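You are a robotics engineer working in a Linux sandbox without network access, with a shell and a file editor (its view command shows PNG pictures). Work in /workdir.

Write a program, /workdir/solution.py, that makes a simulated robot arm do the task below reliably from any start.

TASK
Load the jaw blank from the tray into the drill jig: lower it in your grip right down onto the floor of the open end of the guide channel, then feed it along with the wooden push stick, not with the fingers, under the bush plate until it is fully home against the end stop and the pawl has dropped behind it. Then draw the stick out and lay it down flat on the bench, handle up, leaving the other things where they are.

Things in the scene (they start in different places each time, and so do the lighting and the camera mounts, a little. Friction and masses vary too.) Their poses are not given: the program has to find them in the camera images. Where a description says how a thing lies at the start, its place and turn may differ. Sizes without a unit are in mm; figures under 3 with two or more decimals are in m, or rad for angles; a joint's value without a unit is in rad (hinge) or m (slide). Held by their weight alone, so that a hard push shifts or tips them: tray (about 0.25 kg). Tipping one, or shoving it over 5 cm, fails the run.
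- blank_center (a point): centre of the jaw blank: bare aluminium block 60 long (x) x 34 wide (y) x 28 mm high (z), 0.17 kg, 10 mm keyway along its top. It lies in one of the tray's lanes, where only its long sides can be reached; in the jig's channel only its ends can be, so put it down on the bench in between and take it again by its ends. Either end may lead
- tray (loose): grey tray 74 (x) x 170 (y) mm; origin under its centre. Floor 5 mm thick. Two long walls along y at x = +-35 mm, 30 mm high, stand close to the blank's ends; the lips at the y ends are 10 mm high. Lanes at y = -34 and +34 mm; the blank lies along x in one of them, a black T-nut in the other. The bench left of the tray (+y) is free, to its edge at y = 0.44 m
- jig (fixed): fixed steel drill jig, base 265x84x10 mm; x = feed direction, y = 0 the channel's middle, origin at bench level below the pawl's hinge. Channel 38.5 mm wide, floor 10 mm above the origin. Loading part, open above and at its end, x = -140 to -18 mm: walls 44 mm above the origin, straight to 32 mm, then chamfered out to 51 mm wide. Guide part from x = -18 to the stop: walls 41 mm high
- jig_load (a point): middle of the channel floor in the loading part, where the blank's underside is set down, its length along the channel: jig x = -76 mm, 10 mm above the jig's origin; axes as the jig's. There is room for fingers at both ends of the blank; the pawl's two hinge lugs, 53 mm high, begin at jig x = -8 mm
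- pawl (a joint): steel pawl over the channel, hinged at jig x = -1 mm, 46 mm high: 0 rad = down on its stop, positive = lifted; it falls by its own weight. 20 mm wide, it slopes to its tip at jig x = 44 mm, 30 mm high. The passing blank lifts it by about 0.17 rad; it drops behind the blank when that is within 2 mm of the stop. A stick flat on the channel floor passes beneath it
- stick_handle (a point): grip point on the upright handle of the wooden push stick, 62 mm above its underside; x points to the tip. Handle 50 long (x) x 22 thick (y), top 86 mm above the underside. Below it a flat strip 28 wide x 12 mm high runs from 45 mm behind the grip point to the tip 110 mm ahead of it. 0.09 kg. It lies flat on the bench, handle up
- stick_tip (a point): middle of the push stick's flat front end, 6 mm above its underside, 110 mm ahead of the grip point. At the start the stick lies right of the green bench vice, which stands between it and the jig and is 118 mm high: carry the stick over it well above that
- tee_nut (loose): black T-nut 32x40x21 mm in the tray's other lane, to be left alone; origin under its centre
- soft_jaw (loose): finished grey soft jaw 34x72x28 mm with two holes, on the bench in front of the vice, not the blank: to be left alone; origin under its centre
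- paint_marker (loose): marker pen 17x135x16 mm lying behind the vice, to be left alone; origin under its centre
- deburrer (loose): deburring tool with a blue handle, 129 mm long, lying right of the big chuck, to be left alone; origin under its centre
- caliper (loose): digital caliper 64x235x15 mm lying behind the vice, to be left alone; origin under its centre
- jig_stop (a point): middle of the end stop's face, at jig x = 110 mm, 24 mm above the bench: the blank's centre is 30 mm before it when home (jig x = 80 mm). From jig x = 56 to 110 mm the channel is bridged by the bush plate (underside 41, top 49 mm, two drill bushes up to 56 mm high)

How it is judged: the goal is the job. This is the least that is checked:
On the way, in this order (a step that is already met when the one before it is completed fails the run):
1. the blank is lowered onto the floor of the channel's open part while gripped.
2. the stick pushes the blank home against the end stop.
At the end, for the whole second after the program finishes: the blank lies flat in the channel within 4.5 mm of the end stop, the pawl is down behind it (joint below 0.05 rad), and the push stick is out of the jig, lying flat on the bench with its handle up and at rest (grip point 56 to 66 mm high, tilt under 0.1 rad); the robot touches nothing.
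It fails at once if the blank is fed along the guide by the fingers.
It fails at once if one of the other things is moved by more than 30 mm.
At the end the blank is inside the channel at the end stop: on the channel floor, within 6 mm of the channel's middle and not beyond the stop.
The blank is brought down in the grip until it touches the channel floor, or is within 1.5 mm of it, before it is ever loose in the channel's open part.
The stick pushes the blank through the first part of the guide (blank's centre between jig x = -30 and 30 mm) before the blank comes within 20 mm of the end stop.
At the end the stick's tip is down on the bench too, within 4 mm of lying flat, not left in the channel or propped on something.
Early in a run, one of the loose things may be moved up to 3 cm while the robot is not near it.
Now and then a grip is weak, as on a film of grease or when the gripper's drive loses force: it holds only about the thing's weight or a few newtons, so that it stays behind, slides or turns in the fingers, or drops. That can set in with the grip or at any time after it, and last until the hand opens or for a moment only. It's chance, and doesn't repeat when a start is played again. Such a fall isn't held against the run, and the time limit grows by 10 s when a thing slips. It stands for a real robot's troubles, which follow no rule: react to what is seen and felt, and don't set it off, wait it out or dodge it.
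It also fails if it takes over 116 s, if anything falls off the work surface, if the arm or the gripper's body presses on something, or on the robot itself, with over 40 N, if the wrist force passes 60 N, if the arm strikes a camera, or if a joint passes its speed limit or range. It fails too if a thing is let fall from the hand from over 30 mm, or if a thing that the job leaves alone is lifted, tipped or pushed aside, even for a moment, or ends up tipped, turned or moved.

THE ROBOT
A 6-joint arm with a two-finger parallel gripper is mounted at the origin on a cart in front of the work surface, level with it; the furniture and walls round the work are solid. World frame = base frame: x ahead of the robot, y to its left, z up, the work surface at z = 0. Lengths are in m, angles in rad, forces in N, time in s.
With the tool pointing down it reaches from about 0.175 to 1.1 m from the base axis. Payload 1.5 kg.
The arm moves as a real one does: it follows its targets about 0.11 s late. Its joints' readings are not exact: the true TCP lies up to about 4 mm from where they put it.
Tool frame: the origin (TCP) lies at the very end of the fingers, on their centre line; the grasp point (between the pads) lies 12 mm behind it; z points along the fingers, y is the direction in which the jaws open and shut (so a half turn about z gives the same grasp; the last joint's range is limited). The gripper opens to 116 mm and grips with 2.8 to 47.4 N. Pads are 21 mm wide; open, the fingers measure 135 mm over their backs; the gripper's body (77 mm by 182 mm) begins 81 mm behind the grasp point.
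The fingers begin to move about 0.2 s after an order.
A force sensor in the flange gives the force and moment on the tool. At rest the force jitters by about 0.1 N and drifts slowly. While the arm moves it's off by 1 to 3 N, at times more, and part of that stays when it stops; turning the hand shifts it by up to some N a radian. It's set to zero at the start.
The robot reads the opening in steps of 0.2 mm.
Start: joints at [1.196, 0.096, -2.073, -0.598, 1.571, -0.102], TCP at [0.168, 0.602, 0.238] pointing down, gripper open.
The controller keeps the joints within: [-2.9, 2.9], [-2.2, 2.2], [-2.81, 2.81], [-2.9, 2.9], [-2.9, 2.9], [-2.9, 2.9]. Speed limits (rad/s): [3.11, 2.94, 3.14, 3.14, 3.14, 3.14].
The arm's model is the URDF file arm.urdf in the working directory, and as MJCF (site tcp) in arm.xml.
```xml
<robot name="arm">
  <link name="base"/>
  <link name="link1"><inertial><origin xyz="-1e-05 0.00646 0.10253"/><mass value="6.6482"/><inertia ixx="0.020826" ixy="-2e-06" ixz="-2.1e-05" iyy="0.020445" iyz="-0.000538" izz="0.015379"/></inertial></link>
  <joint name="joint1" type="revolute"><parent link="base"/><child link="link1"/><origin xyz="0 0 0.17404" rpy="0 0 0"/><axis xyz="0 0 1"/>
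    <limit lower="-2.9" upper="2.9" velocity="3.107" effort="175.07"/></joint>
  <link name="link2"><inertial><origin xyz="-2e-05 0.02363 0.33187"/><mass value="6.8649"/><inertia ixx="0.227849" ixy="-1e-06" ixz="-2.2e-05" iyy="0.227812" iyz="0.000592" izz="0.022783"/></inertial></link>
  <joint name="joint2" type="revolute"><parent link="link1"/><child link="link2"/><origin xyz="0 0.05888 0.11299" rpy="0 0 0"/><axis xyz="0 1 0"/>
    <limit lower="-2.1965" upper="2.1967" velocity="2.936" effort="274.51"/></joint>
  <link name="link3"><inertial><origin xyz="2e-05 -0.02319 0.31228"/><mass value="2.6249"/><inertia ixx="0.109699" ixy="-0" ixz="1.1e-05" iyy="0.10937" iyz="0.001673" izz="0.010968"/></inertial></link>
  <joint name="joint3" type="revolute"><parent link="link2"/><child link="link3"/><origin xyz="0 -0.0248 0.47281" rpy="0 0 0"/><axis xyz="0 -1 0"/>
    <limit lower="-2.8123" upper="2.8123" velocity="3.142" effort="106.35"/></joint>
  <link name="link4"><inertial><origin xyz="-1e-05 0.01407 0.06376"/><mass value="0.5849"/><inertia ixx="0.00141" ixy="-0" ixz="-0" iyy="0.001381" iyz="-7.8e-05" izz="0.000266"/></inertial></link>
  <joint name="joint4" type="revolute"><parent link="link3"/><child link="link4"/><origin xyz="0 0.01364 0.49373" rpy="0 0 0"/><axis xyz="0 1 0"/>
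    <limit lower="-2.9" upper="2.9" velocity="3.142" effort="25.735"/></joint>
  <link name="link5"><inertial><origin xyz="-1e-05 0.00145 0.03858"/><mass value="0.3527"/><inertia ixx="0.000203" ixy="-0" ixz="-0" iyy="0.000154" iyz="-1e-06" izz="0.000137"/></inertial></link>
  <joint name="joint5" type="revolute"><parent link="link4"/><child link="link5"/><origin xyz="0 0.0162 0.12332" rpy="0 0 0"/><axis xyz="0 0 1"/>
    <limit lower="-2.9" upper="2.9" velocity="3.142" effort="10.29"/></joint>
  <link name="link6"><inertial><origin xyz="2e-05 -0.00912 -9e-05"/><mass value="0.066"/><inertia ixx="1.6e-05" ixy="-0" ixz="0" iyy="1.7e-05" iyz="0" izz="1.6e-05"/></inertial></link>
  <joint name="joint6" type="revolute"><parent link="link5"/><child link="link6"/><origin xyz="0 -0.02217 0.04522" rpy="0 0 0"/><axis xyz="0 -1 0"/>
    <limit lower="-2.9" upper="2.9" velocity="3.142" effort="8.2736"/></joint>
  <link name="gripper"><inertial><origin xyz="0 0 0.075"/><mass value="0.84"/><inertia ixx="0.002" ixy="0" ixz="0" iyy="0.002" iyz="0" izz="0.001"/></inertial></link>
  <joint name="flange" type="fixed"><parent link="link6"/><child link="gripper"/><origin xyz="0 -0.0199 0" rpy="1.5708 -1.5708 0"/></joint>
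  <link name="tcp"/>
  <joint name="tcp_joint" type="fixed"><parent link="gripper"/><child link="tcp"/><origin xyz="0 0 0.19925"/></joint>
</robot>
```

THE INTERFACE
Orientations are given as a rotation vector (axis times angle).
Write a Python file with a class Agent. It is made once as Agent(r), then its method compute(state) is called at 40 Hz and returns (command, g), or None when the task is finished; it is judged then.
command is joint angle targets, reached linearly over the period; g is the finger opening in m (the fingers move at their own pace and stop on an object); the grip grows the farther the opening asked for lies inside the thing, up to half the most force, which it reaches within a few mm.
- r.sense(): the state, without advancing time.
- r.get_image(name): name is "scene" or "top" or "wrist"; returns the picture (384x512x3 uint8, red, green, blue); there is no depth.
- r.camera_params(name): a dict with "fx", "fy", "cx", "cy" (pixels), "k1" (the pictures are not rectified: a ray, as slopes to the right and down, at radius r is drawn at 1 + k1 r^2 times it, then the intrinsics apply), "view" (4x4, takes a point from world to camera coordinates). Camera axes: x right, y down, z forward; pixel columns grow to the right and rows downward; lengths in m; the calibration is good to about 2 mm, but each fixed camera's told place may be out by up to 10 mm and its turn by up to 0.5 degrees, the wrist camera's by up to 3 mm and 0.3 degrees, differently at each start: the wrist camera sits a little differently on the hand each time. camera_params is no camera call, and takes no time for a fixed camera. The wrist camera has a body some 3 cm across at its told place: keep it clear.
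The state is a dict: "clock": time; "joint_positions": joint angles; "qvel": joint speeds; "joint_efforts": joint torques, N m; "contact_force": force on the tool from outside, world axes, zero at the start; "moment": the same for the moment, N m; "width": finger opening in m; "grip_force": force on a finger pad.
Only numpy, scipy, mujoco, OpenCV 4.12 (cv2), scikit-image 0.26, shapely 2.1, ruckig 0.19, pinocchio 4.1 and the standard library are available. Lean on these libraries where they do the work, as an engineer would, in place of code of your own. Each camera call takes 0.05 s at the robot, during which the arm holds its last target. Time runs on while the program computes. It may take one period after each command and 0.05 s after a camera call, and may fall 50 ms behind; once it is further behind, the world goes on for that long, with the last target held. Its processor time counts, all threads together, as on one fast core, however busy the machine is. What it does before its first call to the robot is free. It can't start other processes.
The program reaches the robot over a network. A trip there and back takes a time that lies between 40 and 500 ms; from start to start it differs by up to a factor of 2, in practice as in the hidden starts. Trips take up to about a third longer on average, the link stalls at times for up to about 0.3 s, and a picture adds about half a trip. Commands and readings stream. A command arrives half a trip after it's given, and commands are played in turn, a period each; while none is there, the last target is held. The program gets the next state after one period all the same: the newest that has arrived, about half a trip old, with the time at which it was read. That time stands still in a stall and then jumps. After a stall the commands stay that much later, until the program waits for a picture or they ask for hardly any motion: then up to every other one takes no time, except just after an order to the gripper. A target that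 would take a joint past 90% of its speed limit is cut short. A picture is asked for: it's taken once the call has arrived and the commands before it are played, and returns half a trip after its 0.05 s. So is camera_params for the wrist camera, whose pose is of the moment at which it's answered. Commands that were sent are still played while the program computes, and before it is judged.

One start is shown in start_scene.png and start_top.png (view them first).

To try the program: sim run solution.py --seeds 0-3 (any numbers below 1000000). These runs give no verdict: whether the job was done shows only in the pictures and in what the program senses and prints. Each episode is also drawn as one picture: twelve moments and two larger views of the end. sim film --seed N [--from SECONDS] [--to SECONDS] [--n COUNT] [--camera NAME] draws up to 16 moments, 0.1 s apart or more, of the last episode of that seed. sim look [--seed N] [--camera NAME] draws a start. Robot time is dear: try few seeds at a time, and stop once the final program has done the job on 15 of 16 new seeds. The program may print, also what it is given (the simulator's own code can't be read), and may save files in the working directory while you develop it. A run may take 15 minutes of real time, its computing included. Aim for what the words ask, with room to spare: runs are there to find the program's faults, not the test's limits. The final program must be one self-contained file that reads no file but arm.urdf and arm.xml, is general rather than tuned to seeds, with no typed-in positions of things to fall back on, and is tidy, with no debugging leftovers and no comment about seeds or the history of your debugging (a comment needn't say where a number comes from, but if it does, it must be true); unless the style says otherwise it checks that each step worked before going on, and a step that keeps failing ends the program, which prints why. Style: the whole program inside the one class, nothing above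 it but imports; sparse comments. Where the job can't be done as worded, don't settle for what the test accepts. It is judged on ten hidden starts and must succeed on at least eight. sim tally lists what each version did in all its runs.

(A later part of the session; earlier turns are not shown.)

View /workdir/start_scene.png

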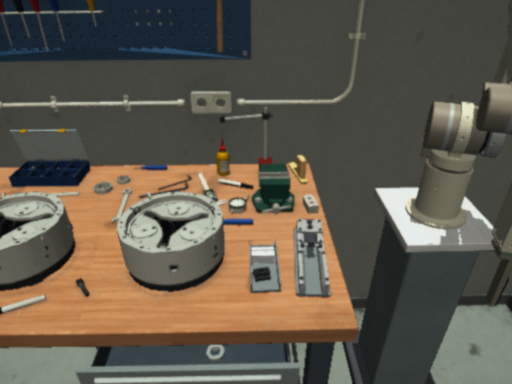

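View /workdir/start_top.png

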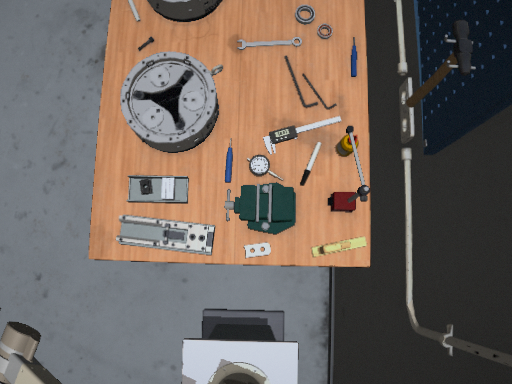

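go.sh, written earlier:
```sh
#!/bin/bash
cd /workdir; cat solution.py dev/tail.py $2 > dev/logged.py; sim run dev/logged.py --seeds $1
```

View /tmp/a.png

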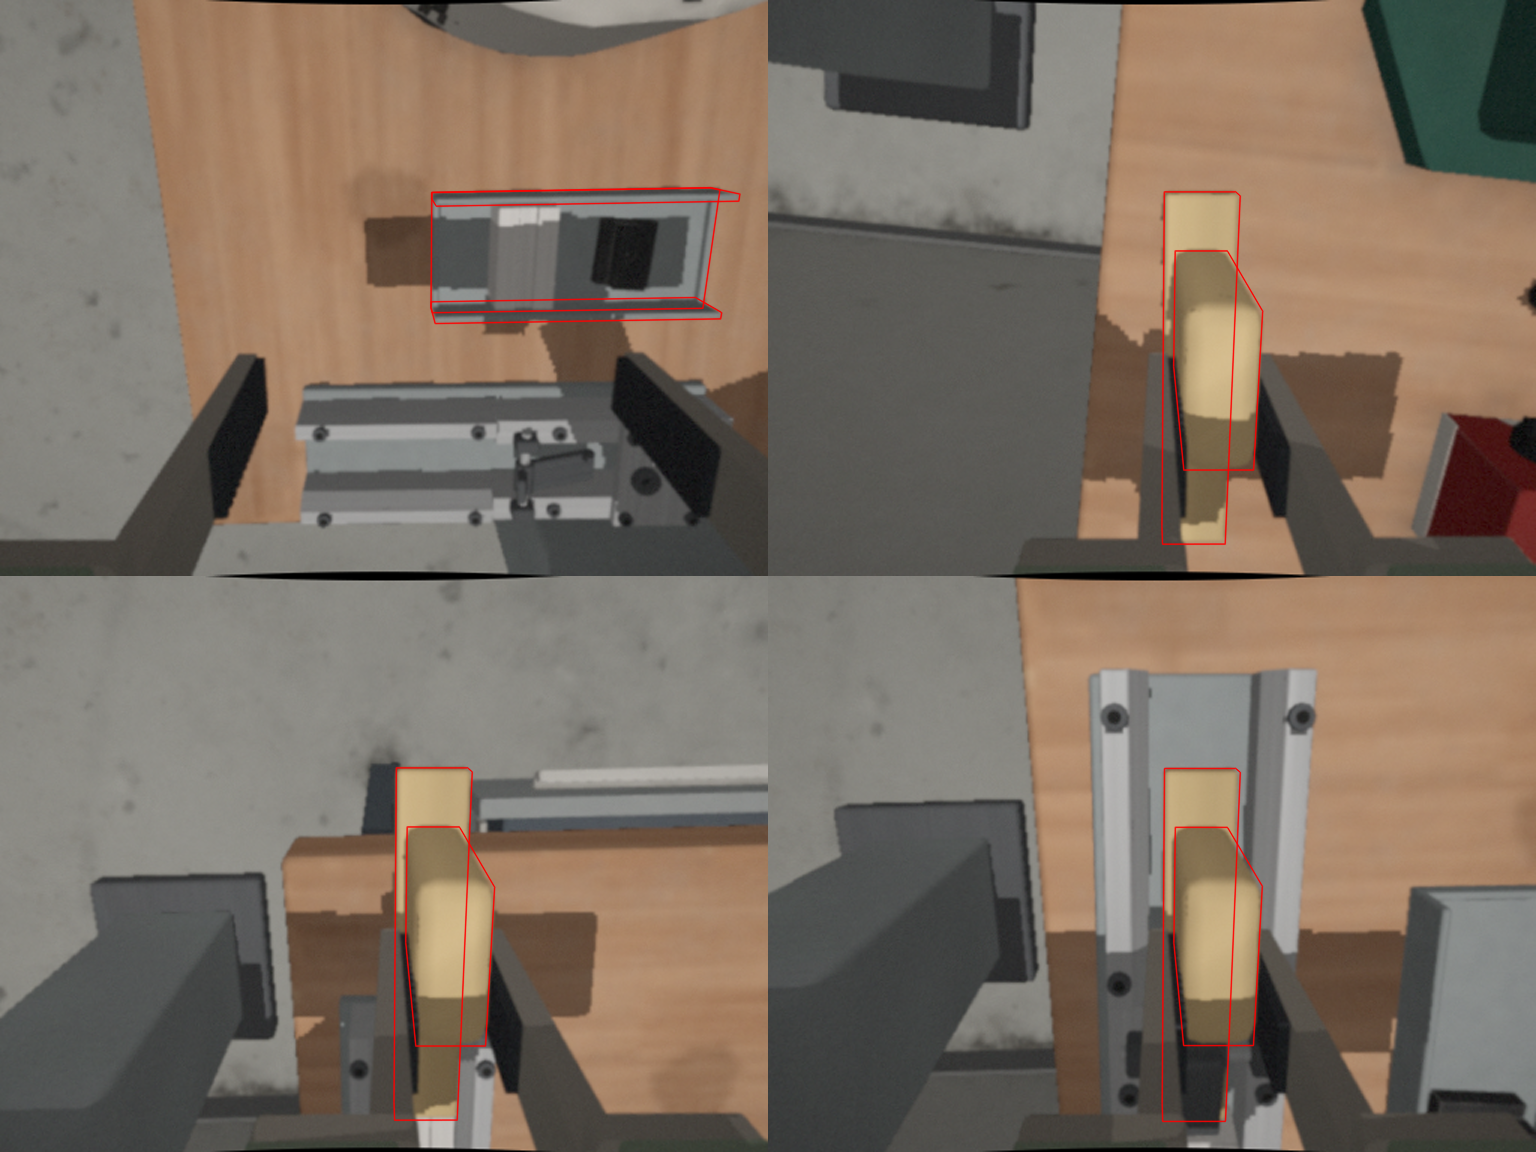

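```bash
cd /workdir; cat > dev/t_p.py <<'E'
from off import *
D=pickle.load(open('data/run_496762.pkl','rb'));S=D['S']
r=R(D['lens'],D['L'][0][0]);a=A(r)
p6=lambda p:np.r_[p,0,0]
I=[]
body=np.array([(x,y,z+dz) for x,z in((.008,-.0030),(.0455,-.016)) for y in(-.01,.01) for dz in (-.002,.003)])
for k in (1,2,3,6,13,14,15,5):
    if k==5: continue
    s=S[k];a.mount=S[-1]['mount'];a.jig=p6(S[-1]['jig']);sh=a.develop('wrist',s['im'],s['hand']);a.refit_jig(sh)
    h=a.at(a.jig,-.001,0,.046)
    for st in (0,-.17):
        p,share=a.fit_outline(sh,-sh.light,[body],h+(0,0,0,0,st,0),(4,),(4,3));print(k,st,p[4],share)
    im=show(a,sh,s['im'],[(h,[body])],4);u,v=(a.project(sh,a.place(h,[.025,0,-.01]))*4).astype(int)
    I.append(cv2.getRectSubPix(im,(500,400),(int(u),int(v))))
sheet('/tmp/a.png',I,3)
E
python dev/t_p.py
```

View /tmp/a.png

```text
   refit [ 0.0023 -0.0145] 0.5473 11
1 0 -0.04190803418643604 0.8111111111111111
1 -0.17 -0.05222365513864605 0.8111111111111111
   refit [ 0.0187 -0.0273] 0.4073 12
2 0 -0.02206575035174681 0.2222222222222222
2 -0.17 -0.025966071500718717 0.2
   refit [-0.4701 -0.1539] 0.3259 8
3 0 -0.05061235122682907 0.4777777777777778
3 -0.17 -0.05156495469155432 0.4777777777777778
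   refit [-0.0681 -0.5262] 0.8068 4
6 0 -0.04630813027691922 0.8222222222222222
6 -0.17 -0.051734883275988186 0.8333333333333334
   refit [-0.3602 -0.0541] 1.2548 9
13 0 -0.026740443346944993 0.8333333333333334
13 -0.17 -0.03252100908065309 0.8333333333333334
   refit [-0.0577  0.0022] 0.5916 10
14 0 -0.19287578949107023 0.7888888888888889
14 -0.17 -0.3050713849283378 0.7777777777777778
   refit [-0.3688 -0.032 ] 0.4478 9
15 0 -0.030995624229678942 0.8
15 -0.17 -0.07642068483773275 0.6666666666666666
```

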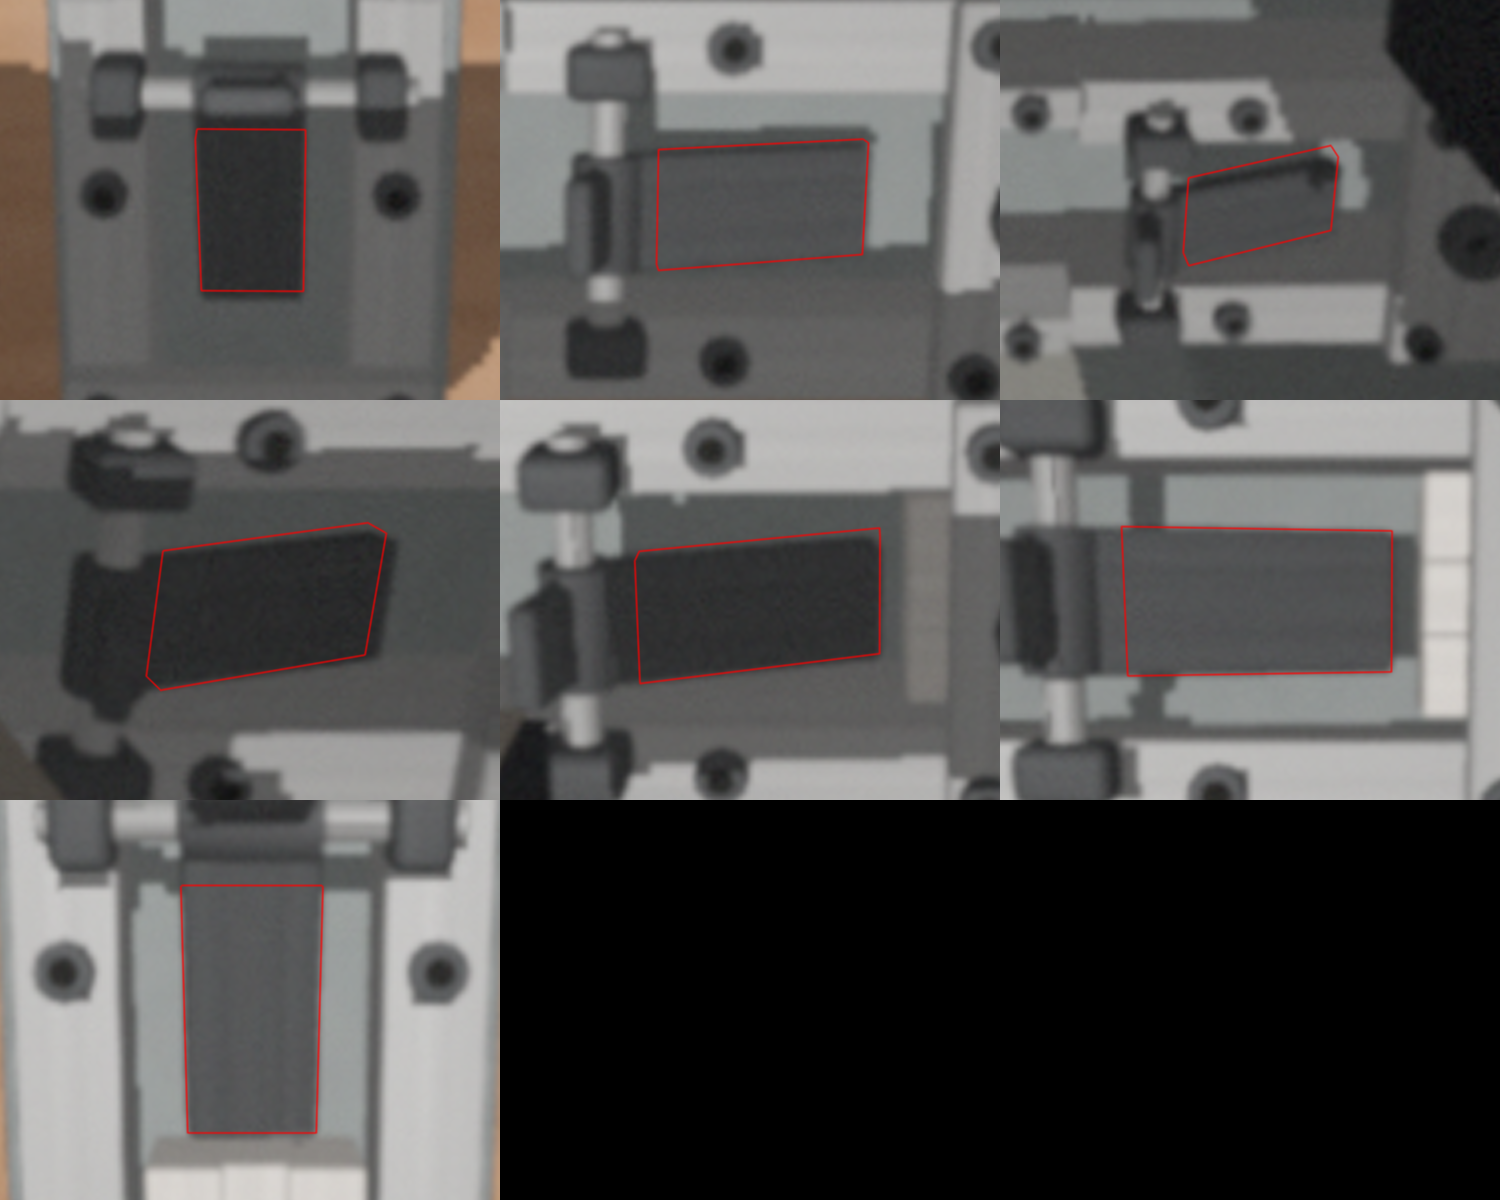

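```bash
cd /workdir; python - <<'E'
s=open('solution.py').read()
a=s.index("    def check_home(");b=s.index("    # ---- Handling")
s=s[:a]+'''    def check_home(self):
        yield from self.carry(self.camera_over(self.at(self.jig, self.HOME_REAR_X, .070, .10, np.pi / 2)), .15)
        shot = yield from self.look()
        self.refit_jig(shot)
        rear = self.at(self.jig, self.HOME_REAR_X, .013, self.JIG_FLOOR + self.BLANK[2])
        home = self.edge_contrast(shot, shot.light, rear, .002, .0015) > .35
        pawl, share = self.fit_outline(shot, -shot.light, [self.PAWL], self.at(self.jig, -.001, 0, .046), (4,), (6, 3))
        self.note("pawl", pawl[4], share)
        if not home or (share > .6 and pawl[4] < -.1):
            self.pushed = False
            raise self.Fault("the pawl is not down" if home else "the blank is not at the end stop")

'''+s[b:]
a=s.index("    def stick_sits_true(");b=s.index("    def push_home(")
s=s[:a]+'''    def stick_sits_true(self):
        """Whether the grip is firm and both ends of the stick show where the hand should have them."""
        shot = yield from self.look()
        stick = self.at(self.level(self.tcp), self.STICK_GRIP[0], 0, .012 - self.grip_z, np.pi)
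        rear = self.edge_contrast(shot, shot.yellow, self.at(stick, -.045), .010, .0015)
        tip = self.edge_contrast(shot, -shot.yellow, self.at(stick, self.STICK_TIP, .004), .004, .0025)
        return min(rear, tip) > .3 and self.state["grip_force"] > self.FIRM

'''+s[b:]
s=s.replace('''    def spot_jig(self''','''    def edge_contrast(self, shot, channel, pose, half_width, slack):
        """How much the channel rises along the pose's x axis, at best within slack of the pose."""
        xs, ys = np.linspace(-slack, slack, 11), np.linspace(-half_width, half_width, 7)
        points = np.array([(x + d, y, 0) for d in (-.0012, .0012) for x in xs for y in ys])
        pixels = self.project(shot, self.place(pose, points))
        before, after = map_coordinates(channel, pixels.T[::-1], order=1).reshape(2, len(xs), len(ys))
        rise = np.median(after - before, axis=1)
        self.note("edge", xs[rise.argmax()], rise.max())
        return rise.max()

    def spot_jig(self''')
s=s.replace('''    class Fault(''','''    PAWL = np.array([(x, y, z + dz) for x, z in ((.008, -.003), (.046, -.015))  # from its hinge
                     for y in (-.010, .010) for dz in (-.002, .003)])

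    class Fault(''')
open('solution.py','w').write(s)
E
sed -i 's/^for k in (13,14,15)/for k in (13,)/' dev/t_r.py; python dev/t_r.py | tail -12; dev/go.sh 20-22
```

```text
0.06306709899999996 True
   stick 0.7511 [ 0.612   0.3159  0.     -3.1653  0.      0.    ] 0.9556 [ 0.6113  0.3154 -0.0029 -3.1671 -0.0045  0.    ] 0.9778
0.06553484999999992 True
   edge -0.0015 0.9462
   edge -0.0010 0.8151
   edge -0.0015 1.0000
   edge -0.0020 0.9636
   edge -0.0012 1.0000
   edge -0.0025 0.0000
   refit [-0.7981 -0.0327] 1.5957 9
   edge -0.0015 1.1908
   pawl -0.0100 0.8333
seed 20: stopped at 41.09 s: the arm or the gripper's body pressed on something with over 40 N (gripper body/arm wrist3 on magnet_stand_c5) (41.09 s, 0.24 s of it while the program computed)
  peaks (forces smoothed over 0.04 s; joint_speed as a share of its limit): {'wrist_N': 42.85, 'joint_speed': 0.55}
  printed:
      0.56 jig [ 0.414   0.186   0.     -1.5516  0.      0.    ] 0.7005
      0.56 tray [ 0.542   0.182   0.     -0.0116  0.      0.    ] 0.9493
      0.56 stick [ 0.468  -0.274   0.      1.3984  0.      0.    ] 0.8895
      6.72 calibrate [-1.107   0.5868 10.3382  0.3991  2.3382 -0.5275  4.9746 -2.3015 -0.7441] 0.1242 (11 12)
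      8.48 tray [ 0.5437  0.1929  0.     -0.021   0.      0.    ] 1.0000
      8.48 blank [ 0.5451  0.2249  0.005  -0.0339  0.      0.    ] 0.9970 1.0000
     12.83 grip 0.0338 23.6913
     13.65 room 0.0510
     13.65 rest [ 0.5511  0.3286  0.     -0.021   0.      0.    ]
     17.98 contact [-0.4808 -0.1838  4.0283] 0.0020
     21.18 blank [ 0.5527  0.3288  0.     -0.023   0.      0.    ] 1.0000 1.0000
     25.60 grip 0.0598 23.6992
     33.09 contact [-0.914  -0.3343  4.5728] 0.0012
     33.09 floor 0.0107
     36.24 blank [ 0.4207  0.2751  0.01   -1.6035  0.      0.    ] 0.9901 0.9667
     36.24 in jig -0.0755 -0.0005 0.0100 -0.0022
     40.22 stick 0.7472 [ 0.4708 -0.2531  0.     -1.7342  0.      0.    ] 1.0000 [ 0.4708 -0.2533 -0.0005 -1.7344 -0.0023  0.    ] 0.9889
seed 21: ran (95.81 s, 0.55 s of it while the program computed)
  peaks (forces smoothed over 0.04 s; joint_speed as a share of its limit): {'wrist_N': 17.72, 'joint_speed': 0.68}
  printed:
      0.53 jig [ 0.434   0.186   0.     -1.6116  0.      0.    ] 0.8556
      0.53 tray [ 0.604   0.262   0.     -3.0616  0.      0.    ] 0.9233
      0.53 stick [ 0.406  -0.198   0.      1.5784  0.      0.    ] 0.8883
      6.21 calibrate [-1.8353  1.522   3.6168  0.0267  2.3789 -0.5522  0.4716 -2.9656 -0.9117] 0.0985 (12 12)
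      8.53 tray [ 0.5916  0.2506  0.     -3.0679  0.      0.    ] 0.9444
      8.53 blank [ 0.594   0.2149  0.005  -3.0832  0.      0.    ] 0.9935 1.0000
     12.88 grip 0.0338 23.6977
     13.71 room 0.0510
     13.71 rest [0.5626 0.3843 0.     0.0737 0.     0.    ]
    At 14 s, failed to load the blank: it slipped out of the fingers
     17.45 blank [0.5943 0.2163 0.005  0.0599 0.     0.    ] 0.9939 0.9333
     21.17 grip 0.0338 23.6947
     22.00 room 0.0510
     22.00 rest [0.5626 0.3843 0.     0.0737 0.     0.    ]
     26.57 contact [-0.8696 -0.6617  3.8314] 0.0021
     29.63 blank [0.5635 0.3853 0.     0.0742 0.     0.    ] 1.0000 1.0000
     34.08 grip 0.0598 23.6987
     41.38 contact [-1.2088 -0.2667  3.7823] 0.0017
     41.38 floor 0.0110
     44.33 blank [ 0.4348  0.2538  0.01   -1.6467  0.      0.    ] 0.9964 1.0000
     44.33 in jig -0.0766 0.0017 0.0100 0.0012
     48.41 stick 0.7494 [ 0.4109 -0.199   0.     -1.5655  0.      0.    ] 0.9444 [ 0.4113 -0.1996 -0.002  -1.5658 -0.0016  0.    ] 0.9444
     52.85 grip 0.0220 23.6950
     54.11 edge -0.0015 0.1106
     54.11 edge -0.0020 0.0143
    At 57 s, failed to feed the blank home: the stick slipped as it was lifted
     61.08 stick 0.7502 [ 0.4108 -0.1987  0.     -1.5653  0.      0.    ] 0.9556 [ 0.4106 -0.1987  0.0017 -1.5621  0.025   0.    ] 0.9667
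     65.56 grip 0.0220 23.6905
     66.80 edge -0.0012 1.0000
     66.80 edge 0.0000 0.8645
     71.42 contact [-0.4221 -8.4366  0.5101] 0.0152
     71.42 home True 0.3498 0.0120
     72.82 contact [ 1.2404 -7.4334  2.3408] 0.0193
    At 74 s, failed to feed the blank home: the stick did not come back with the hand
     77.92 stick 0.7511 [ 0.409  -0.0655  0.     -1.6469  0.      0.    ] 0.9444 [ 0.4091 -0.0658 -0.0011 -1.6477 -0.0042  0.    ] 0.9444
     81.17 refit [-0.3223  0.0658] 0.3088 10
     81.17 edge 0.0015 -0.0168
     81.17 pawl 0.0408 0.3222
    At 81 s, failed to feed the blank home: the blank is not at the end stop
     84.91 stick 0.7518 [ 0.409  -0.0652  0.     -1.6468  0.      0.    ] 0.9556 [ 0.4091 -0.0653 -0.0007 -1.6468 -0.0006  0.    ] 0.9556
     89.38 grip 0.0220 23.6876
     90.60 edge -0.0015 1.0000
     90.60 edge -0.0005 0.8101
     91.41 contact [ 0.1986 -6.8888  1.2404] 0.0142
     91.41 home True 0.3499 0.0120
     92.48 contact [ 2.0605 -7.7241  1.6938] 0.0186
    At 94 s, failed to feed the blank home: the stick did not come back with the hand
    Stopped: cannot feed the blank home: the stick did not come back with the hand
    saved 496762
seed 22: ran (96.97 s, 0.48 s of it while the program computed)
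  peaks (forces smoothed over 0.04 s; joint_speed as a share of its limit): {'wrist_N': 27.19, 'joint_speed': 0.59}
  printed:
      0.73 jig [ 0.418   0.218   0.     -1.5016  0.      0.    ] 0.8788
      0.73 tray [ 0.536   0.186   0.     -3.1016  0.      0.    ] 0.9407
      0.73 stick [ 0.408  -0.246   0.     -1.6116  0.      0.    ] 0.8402
      7.01 calibrate [-1.1935  1.8182 -3.1836 -0.7154  1.1387 -2.8871  0.4296 -0.4838 -0.0663] 0.0731 (12 12)
      9.03 tray [ 0.5353  0.1871  0.     -3.1049  0.      0.    ] 1.0000
      9.03 blank [ 0.5353  0.1535  0.005  -3.131   0.      0.    ] 0.9458 0.9556
     13.66 grip 0.0338 23.6968
     14.48 room 0.0510
     14.48 rest [0.547  0.3225 0.     0.0367 0.     0.    ]
     19.22 contact [-0.5342 -0.2904  3.9392] 0.0022
     22.63 blank [0.5479 0.323  0.     0.0393 0.     0.    ] 1.0000 1.0000
     27.31 grip 0.0598 23.6982
     35.02 contact [-0.6915  0.0089  3.9776] 0.0023
     35.02 floor 0.0107
     38.32 blank [ 0.419   0.2978  0.01   -1.5271  0.      0.    ] 0.9969 1.0000
     38.32 in jig -0.0770 0.0020 0.0100 0.0077
     42.47 stick 0.7487 [ 0.429  -0.2201  0.     -1.6243  0.      0.    ] 0.9333 [ 0.4295 -0.2209 -0.0027 -1.6253  0.0015  0.    ] 0.9444
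     46.98 grip 0.0220 23.6915
     48.48 edge -0.0015 0.6222
     48.48 edge -0.0015 0.0397
    At 51 s, failed to feed the blank home: the stick slipped as it was lifted
     55.48 stick 0.7505 [ 0.4285 -0.2202  0.     -1.622   0.      0.    ] 0.9556 [ 0.4288 -0.2206 -0.0023 -1.621   0.0099  0.    ] 0.9778
     60.21 grip 0.0220 23.6576
     61.69 edge -0.0009 0.9402
     61.69 edge 0.0005 0.9439
     69.53 contact [ 1.2104 -9.1587  2.5757] 0.0192
     69.53 home True 0.2765 0.0120
     70.92 contact [ 0.2957 -7.0965  2.0939] 0.0182
    At 72 s, failed to feed the blank home: the stick did not come back with the hand
     76.44 stick 0.7598 [ 0.4304  0.0462  0.     -1.5302  0.      0.    ] 0.9111 [ 0.4307  0.046  -0.0021 -1.5297  0.0128  0.    ] 0.9556
     79.87 refit [-0.4589 -0.2027] 0.8881 10
     79.87 edge -0.0003 0.0252
     79.87 pawl -0.0023 0.8333
    At 80 s, failed to feed the blank home: the blank is not at the end stop
     83.93 stick 0.7557 [ 0.4305  0.0481  0.     -1.5307  0.      0.    ] 0.9444 [ 0.4307  0.0479 -0.0011 -1.5308  0.0043  0.    ] 0.9444
     88.67 grip 0.0220 23.6841
     90.15 edge -0.0012 1.0000
     90.15 edge 0.0000 0.9110
     92.06 contact [-0.0932 -8.9055  2.6618] 0.0189
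     92.06 home True 0.2771 0.0120
     93.41 contact [-0.2454 -7.2682  1.112 ] 0.0230
    At 95 s, failed to feed the blank home: the stick did not come back with the hand
    Stopped: cannot feed the blank home: the stick did not come back with the hand
    saved 496762
seed 20 drawn, picture: /workdir/pics/film_6_20.png
seed 21 drawn, picture: /workdir/pics/film_6_21.png
seed 22 drawn, picture: /workdir/pics/film_6_22.png
3 run
```

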